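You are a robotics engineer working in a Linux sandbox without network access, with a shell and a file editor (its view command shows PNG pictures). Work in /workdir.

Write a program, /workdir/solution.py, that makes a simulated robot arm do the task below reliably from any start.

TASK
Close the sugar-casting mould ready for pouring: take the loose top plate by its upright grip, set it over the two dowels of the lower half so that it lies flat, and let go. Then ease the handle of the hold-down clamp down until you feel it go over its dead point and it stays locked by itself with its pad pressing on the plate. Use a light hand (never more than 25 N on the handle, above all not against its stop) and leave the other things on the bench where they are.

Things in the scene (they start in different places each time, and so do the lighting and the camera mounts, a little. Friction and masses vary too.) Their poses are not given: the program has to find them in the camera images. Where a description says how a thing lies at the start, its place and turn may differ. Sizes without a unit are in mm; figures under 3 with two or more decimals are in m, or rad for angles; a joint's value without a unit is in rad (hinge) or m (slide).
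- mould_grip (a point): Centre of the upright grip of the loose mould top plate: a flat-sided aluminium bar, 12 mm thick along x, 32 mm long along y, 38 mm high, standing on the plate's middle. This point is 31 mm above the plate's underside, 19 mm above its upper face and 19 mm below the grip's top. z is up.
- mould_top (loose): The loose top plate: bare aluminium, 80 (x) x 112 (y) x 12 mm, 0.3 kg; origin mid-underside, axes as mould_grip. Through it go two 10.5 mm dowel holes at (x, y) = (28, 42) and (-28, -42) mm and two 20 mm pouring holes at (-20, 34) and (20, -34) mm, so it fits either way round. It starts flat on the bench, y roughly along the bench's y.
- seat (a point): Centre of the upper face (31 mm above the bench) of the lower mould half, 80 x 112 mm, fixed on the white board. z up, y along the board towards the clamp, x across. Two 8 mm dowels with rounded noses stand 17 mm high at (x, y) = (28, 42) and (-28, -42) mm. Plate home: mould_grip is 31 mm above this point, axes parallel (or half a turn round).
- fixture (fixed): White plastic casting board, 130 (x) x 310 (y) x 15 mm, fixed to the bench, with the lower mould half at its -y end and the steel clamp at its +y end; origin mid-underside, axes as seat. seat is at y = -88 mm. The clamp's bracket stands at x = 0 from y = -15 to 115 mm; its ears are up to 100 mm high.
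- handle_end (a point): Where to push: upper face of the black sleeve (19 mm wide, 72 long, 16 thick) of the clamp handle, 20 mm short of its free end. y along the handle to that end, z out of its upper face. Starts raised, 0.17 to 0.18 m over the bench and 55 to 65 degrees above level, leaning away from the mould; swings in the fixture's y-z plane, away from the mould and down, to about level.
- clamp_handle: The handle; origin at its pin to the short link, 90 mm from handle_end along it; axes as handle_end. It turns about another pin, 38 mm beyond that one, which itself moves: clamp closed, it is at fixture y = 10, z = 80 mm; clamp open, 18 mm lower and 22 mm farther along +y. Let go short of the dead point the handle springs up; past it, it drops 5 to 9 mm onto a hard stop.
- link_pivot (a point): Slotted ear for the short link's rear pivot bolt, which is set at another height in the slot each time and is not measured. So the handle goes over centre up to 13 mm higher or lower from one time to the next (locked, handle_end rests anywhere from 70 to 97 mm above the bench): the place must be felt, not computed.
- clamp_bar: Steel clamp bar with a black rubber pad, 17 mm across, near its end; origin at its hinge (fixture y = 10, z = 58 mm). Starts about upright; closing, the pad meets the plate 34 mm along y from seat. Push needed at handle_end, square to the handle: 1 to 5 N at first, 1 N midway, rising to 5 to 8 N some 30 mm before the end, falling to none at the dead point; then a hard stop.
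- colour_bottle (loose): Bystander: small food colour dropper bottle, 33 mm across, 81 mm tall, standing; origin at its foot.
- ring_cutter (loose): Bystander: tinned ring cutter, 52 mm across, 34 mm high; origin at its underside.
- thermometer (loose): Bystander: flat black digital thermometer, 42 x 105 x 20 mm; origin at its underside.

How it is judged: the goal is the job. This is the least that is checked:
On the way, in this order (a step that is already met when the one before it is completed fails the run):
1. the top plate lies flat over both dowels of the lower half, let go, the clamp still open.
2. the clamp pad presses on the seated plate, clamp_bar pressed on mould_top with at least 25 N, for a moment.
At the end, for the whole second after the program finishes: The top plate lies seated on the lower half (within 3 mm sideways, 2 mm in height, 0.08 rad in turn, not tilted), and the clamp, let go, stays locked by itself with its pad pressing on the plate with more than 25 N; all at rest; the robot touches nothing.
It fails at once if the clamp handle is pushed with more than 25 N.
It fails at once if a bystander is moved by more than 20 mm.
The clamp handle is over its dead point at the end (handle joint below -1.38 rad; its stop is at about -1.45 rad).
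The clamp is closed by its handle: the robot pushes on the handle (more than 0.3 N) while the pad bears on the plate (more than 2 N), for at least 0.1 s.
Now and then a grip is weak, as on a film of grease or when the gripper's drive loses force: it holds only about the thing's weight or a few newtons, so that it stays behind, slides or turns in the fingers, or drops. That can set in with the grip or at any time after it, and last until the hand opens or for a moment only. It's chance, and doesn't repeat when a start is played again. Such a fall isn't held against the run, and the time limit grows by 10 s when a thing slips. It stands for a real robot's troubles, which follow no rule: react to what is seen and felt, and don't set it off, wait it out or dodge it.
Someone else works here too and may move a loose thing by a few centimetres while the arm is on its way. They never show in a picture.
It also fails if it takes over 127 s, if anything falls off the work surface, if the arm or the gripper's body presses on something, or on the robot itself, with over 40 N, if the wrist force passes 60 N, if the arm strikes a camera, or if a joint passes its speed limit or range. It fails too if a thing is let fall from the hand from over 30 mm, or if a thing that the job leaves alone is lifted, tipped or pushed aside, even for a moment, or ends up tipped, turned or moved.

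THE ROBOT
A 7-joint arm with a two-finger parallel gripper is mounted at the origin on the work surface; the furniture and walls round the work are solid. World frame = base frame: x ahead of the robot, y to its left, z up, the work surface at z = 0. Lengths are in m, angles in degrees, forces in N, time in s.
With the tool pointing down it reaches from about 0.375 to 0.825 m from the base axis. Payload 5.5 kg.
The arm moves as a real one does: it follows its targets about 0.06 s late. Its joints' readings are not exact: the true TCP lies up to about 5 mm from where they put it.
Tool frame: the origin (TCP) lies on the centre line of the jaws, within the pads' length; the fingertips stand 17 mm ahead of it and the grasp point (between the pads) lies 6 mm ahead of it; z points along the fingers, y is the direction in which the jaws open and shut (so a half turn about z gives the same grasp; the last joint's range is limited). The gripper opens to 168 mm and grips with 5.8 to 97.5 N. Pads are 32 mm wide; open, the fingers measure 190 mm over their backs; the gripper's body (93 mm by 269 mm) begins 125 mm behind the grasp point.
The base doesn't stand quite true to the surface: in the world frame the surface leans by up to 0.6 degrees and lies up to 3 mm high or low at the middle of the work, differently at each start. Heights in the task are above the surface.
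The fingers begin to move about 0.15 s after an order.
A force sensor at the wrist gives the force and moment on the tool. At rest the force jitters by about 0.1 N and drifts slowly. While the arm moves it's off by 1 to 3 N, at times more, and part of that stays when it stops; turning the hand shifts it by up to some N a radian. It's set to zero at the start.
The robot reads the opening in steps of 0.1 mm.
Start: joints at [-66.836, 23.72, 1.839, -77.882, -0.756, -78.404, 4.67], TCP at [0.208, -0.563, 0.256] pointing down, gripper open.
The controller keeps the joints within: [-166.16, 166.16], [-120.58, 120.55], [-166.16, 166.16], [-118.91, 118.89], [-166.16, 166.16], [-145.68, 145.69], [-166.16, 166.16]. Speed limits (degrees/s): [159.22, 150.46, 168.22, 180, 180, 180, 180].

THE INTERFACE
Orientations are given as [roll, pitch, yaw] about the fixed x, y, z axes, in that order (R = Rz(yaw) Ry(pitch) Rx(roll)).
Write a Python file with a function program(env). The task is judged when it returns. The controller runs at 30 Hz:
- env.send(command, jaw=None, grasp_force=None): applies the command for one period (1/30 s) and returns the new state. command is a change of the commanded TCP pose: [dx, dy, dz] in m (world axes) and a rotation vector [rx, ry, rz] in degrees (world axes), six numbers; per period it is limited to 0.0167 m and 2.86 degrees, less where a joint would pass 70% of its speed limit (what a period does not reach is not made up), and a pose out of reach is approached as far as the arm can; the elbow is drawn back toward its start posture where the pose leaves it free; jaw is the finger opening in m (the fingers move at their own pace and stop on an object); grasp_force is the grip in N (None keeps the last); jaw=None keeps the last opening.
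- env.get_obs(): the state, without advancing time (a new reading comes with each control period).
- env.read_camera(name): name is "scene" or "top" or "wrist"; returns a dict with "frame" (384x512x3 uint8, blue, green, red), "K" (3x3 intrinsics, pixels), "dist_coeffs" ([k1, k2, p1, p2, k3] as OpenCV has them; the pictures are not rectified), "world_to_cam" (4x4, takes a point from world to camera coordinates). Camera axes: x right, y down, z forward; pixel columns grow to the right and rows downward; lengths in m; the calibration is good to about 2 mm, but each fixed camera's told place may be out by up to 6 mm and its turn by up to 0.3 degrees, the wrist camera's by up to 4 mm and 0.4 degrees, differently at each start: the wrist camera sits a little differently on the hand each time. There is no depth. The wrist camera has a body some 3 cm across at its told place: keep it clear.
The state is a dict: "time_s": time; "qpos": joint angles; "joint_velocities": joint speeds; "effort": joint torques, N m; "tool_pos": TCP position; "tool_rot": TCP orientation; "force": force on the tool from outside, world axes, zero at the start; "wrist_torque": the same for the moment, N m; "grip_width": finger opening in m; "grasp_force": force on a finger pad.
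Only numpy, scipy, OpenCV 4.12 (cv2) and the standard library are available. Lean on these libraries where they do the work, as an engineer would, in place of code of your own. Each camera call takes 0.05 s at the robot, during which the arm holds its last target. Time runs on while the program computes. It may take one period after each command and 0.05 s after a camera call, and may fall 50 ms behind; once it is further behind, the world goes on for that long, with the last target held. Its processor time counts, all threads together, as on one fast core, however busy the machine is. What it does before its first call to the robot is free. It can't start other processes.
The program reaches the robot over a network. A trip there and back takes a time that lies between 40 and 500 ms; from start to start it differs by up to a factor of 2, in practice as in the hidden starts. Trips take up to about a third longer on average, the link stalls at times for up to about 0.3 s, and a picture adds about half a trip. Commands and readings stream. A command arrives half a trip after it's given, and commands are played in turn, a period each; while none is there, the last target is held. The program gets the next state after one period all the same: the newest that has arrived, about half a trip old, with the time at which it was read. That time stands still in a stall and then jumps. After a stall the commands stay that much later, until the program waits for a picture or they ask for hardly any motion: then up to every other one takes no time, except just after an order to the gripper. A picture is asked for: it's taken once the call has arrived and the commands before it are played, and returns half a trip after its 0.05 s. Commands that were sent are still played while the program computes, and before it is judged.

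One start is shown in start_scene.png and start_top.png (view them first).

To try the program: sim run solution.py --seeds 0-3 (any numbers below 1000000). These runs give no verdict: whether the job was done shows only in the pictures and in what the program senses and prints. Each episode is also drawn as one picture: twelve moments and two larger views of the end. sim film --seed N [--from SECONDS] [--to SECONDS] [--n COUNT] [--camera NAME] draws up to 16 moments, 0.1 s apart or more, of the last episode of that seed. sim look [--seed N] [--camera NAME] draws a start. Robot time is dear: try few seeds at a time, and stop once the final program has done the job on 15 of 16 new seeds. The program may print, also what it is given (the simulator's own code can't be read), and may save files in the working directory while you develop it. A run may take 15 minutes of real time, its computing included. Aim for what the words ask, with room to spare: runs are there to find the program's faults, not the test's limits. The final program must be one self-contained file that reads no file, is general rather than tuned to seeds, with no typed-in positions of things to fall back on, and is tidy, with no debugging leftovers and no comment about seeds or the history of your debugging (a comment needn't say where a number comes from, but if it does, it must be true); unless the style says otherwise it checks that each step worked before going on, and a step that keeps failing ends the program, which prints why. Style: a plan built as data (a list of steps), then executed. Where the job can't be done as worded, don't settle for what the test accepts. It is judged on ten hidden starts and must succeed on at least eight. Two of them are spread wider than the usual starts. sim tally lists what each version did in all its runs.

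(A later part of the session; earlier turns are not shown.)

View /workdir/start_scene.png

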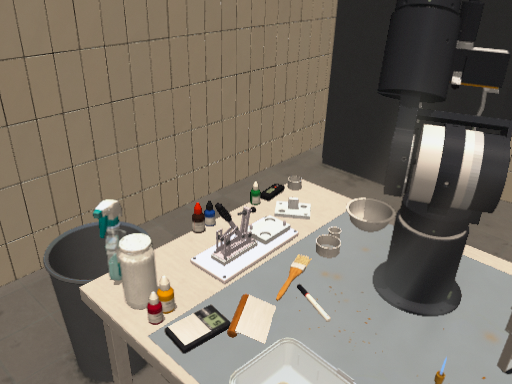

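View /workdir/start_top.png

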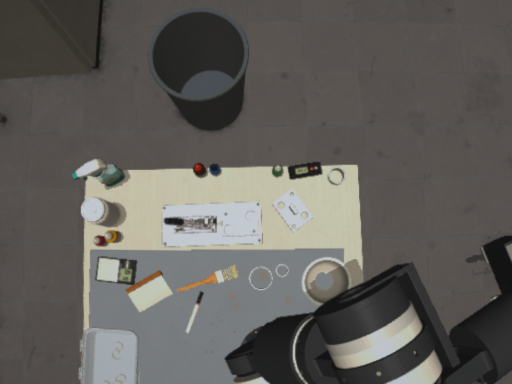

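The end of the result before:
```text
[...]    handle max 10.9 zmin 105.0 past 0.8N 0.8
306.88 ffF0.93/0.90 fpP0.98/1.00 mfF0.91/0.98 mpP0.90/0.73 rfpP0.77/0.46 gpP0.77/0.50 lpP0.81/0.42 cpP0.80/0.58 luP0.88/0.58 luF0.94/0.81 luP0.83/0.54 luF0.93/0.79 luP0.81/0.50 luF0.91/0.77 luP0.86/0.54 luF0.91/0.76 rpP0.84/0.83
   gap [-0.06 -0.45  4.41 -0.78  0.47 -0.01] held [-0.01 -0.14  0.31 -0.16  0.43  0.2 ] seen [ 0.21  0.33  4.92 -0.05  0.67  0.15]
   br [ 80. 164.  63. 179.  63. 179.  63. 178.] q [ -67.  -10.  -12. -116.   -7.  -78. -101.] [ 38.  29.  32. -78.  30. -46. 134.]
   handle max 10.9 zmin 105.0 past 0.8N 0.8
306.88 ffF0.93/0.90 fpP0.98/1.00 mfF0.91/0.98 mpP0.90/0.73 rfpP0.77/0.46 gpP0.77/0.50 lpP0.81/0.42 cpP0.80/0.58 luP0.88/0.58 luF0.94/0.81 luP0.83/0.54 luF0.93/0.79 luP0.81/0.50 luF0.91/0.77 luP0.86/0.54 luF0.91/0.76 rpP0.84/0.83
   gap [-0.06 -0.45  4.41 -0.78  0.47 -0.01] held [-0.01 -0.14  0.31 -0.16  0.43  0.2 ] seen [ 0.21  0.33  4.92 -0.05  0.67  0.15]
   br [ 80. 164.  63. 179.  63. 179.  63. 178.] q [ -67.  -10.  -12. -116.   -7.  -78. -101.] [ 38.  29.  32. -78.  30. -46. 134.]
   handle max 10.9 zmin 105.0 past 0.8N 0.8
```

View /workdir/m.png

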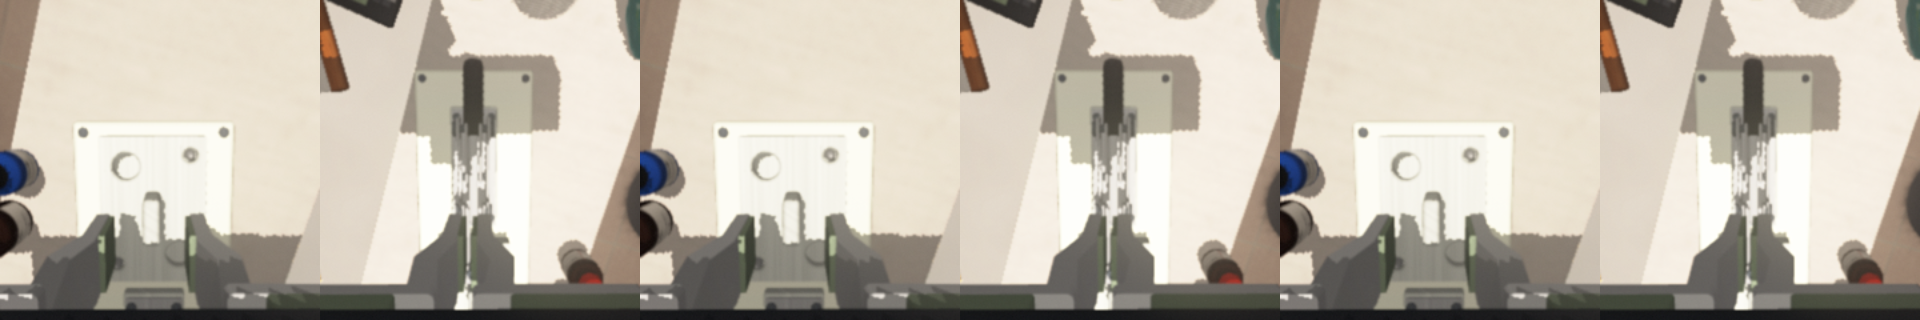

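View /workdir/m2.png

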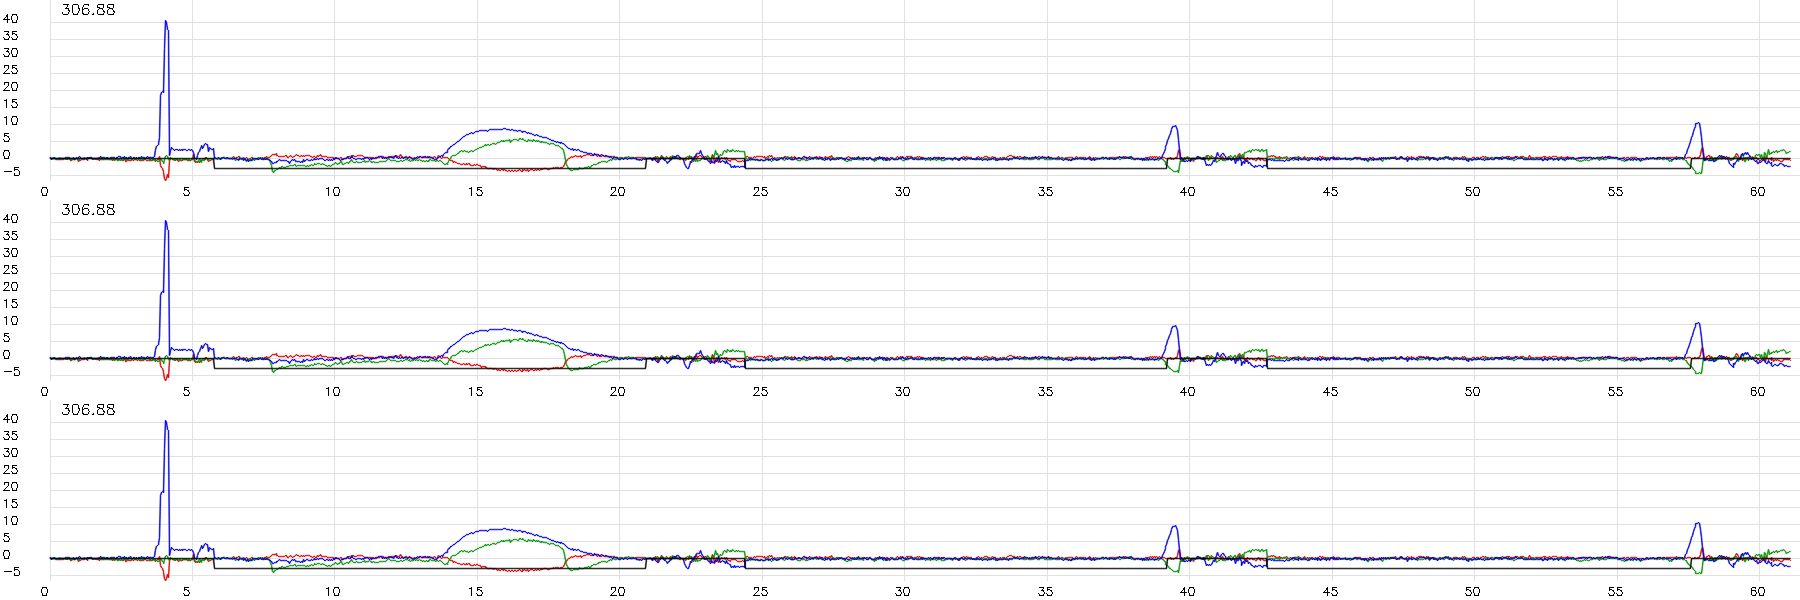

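```bash
cd /workdir; cp data/306.88.pkl data/a1.pkl; python3 dev/show.py a1 | cut -c1-230 | head -40
```

View /workdir/m.png

View /workdir/m2.png

```text
find_fixture     True     0.0   0.0 F [444.84 255.4  -12.89   0.     0.    15.33] P  H  
find_plate       True     0.0   0.0 F [444.84 255.4  -12.89   0.     0.    15.33] P [ 450.82 -211.6    -3.99    0.      0.    -66.95] H  
measure_fixture  True     0.0   6.2 F [448.96 252.72  -4.86   0.64  -0.05  15.28] P [ 450.82 -211.6    -3.99    0.      0.    -66.95] H  
measure_plate    True     6.2   9.9 F [448.96 252.72  -4.86   0.64  -0.05  15.28] P [ 459.75 -214.79   -0.11    0.13    0.84  -67.23] H  
reach_for_plate  True     9.9  12.4 F [448.96 252.72  -4.86   0.64  -0.05  15.28] P [ 458.97 -217.25   -1.29   -0.19    0.38  -67.4 ] H  
grasp_plate      True    12.4  15.6 F [448.96 252.72  -4.86   0.64  -0.05  15.28] P [ 458.97 -217.25   -1.29   -0.19    0.38  -67.4 ] H [-0.   -0.14  1.15 -0.16  0.43  0.2 ] 
lift_plate       True    15.6  18.1 F [448.96 252.72  -4.86   0.64  -0.05  15.28] P [ 458.97 -217.25   -1.29   -0.19    0.38  -67.4 ] H [-0.   -0.14  1.14 -0.16  0.43  0.2 ] 
carry_plate      True    18.1  21.2 F [448.96 252.72  -4.86   0.64  -0.05  15.28] P [ 458.97 -217.25   -1.29   -0.19    0.38  -67.4 ] H [-0.01 -0.14  0.26 -0.16  0.43  0.2 ] 
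line_up          True    21.2  29.0 F [446.41 252.45  -5.22   0.55  -0.06  15.27] P [ 458.97 -217.25   -1.29   -0.19    0.38  -67.4 ] H [-0.01 -0.14  0.31 -0.16  0.43  0.2 ] ('gap', array([-2.04, -0.4 , 22.3 , -0.79,  0.61, -0.01]
seat_plate       True    29.0  32.9 F [446.41 252.45  -5.22   0.55  -0.06  15.27] P [ 458.97 -217.25   -1.29   -0.19    0.38  -67.4 ] H [-0.01 -0.14  0.31 -0.16  0.43  0.2 ] ('gap', array([-0.06, -0.45,  4.41, -0.78,  0.47, -0.01]
release_plate    True    32.9  35.1 F [446.41 252.45  -5.22   0.55  -0.06  15.27] P [469.76 167.58  29.85   0.5    0.61  15.43] H  
reach_for_handle True    35.1  41.6 F [446.41 252.45  -5.22   0.55  -0.06  15.27] P [469.76 167.58  29.85   0.5    0.61  15.43] H  
push_handle      True    41.6  56.8 F [446.41 252.45  -5.22   0.55  -0.06  15.27] P [469.76 167.58  29.85   0.5    0.61  15.43] H  
check_lock       False   56.8  60.6 F [446.41 252.45  -5.22   0.55  -0.06  15.27] P [469.76 167.58  29.85   0.5    0.61  15.43] H  
reach_for_handle True    60.6  62.3 F [446.41 252.45  -5.22   0.55  -0.06  15.27] P [469.76 167.58  29.85   0.5    0.61  15.43] H  
push_handle      True    62.3  77.2 F [446.41 252.45  -5.22   0.55  -0.06  15.27] P [469.76 167.58  29.85   0.5    0.61  15.43] H  
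check_lock       False   77.2  81.0 F [446.41 252.45  -5.22   0.55  -0.06  15.27] P [469.76 167.58  29.85   0.5    0.61  15.43] H  
reach_for_handle True    81.0  83.1 F [446.41 252.45  -5.22   0.55  -0.06  15.27] P [469.76 167.58  29.85   0.5    0.61  15.43] H  
push_handle      True    83.1  98.0 F [446.41 252.45  -5.22   0.55  -0.06  15.27] P [469.76 167.58  29.85   0.5    0.61  15.43] H  
check_lock       False   98.0 101.8 F [446.41 252.45  -5.22   0.55  -0.06  15.27] P [469.76 167.58  29.85   0.5    0.61  15.43] H  
1 find_fixture F [444.84 255.4  -12.89   0.15   1.    15.33] [(0.93, 0.9), (0.39, 0.08), (0.35, 0.02)]
2 find_plate P [ 450.82 -211.6    -3.99    0.01    0.06  -66.95] [(0.98, 1.0), (0.49, 0.17), (0.38, 0.48), (0.37, 0.4), (0.29, 0.15), (0.37, 0.29)]
3 measure_fixture F [448.96 252.72  -4.86   0.64  -0.05  15.28] [(0.91, 0.98)]
4 measure_plate P [ 459.75 -214.79   -0.11    0.13    0.84  -67.23] [(0.9, 0.73), (0.26, 0.02)]
5 reach_for_plate P [ 458.97 -217.25   -1.29   -0.19    0.38  -67.4 ] [(0.77, 0.46)]
6 grasp_plate P [ 459.94 -220.37   -0.48   -0.27    0.51  -67.22] [(0.77, 0.5)]
7 lift_plate P [ 459.64 -217.91   18.84   -0.16    0.38  -67.2 ] [(0.81, 0.42), (0.81, 0.42), (0.81, 0.42), (0.5, 0.83), (0.5, 0.83), (0.5, 0.83)]
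8 carry_plate P [480.47 137.35  88.82  -0.25   0.42  15.3 ] [(0.8, 0.58), (0.8, 0.58), (0.8, 0.58), (0.8, 0.58), (0.8, 0.58), (0.71, 0.67)]
9 line_up P [472.68 167.09  50.61  -0.22   0.39  15.29] [(0.88, 0.58), (0.88, 0.58), (0.88, 0.58), (0.88, 0.58), (0.37, 0.46), (0.37, 0.46)]
9 line_up F [446.45 252.37  -4.99   0.62  -0.05  15.23] [(0.94, 0.81)]
10 line_up P [468.98 166.53  48.79  -0.23   0.47  15.24] [(0.83, 0.54), (0.83, 0.54), (0.83, 0.54), (0.83, 0.54), (0.68, 0.5), (0.35, 0.71)]
10 line_up F [446.49 252.48  -5.01   0.6   -0.05  15.24] [(0.93, 0.79)]
11 line_up P [471.12 167.59  49.44  -0.21   0.31  15.25] [(0.81, 0.5), (0.81, 0.5), (0.81, 0.5), (0.81, 0.5), (0.65, 0.46), (0.27, 0.67)]
11 line_up F [446.46 252.3   -5.12   0.57  -0.06  15.25] [(0.91, 0.77)]
12 line_up P [469.11 166.64  49.52  -0.22   0.43  15.26] [(0.86, 0.54), (0.85, 0.54), (0.85, 0.54), (0.85, 0.54), (0.86, 0.54), (0.35, 0.67)]
12 line_up F [446.41 252.45  -5.22   0.55  -0.06  15.27] [(0.91, 0.76)]
13 release_plate P [469.76 167.58  29.85   0.5    0.61  15.43] [(0.82, 0.8), (0.83, 0.77), (0.84, 0.83), (0.79, 0.71), (0.84, 0.77)]
```

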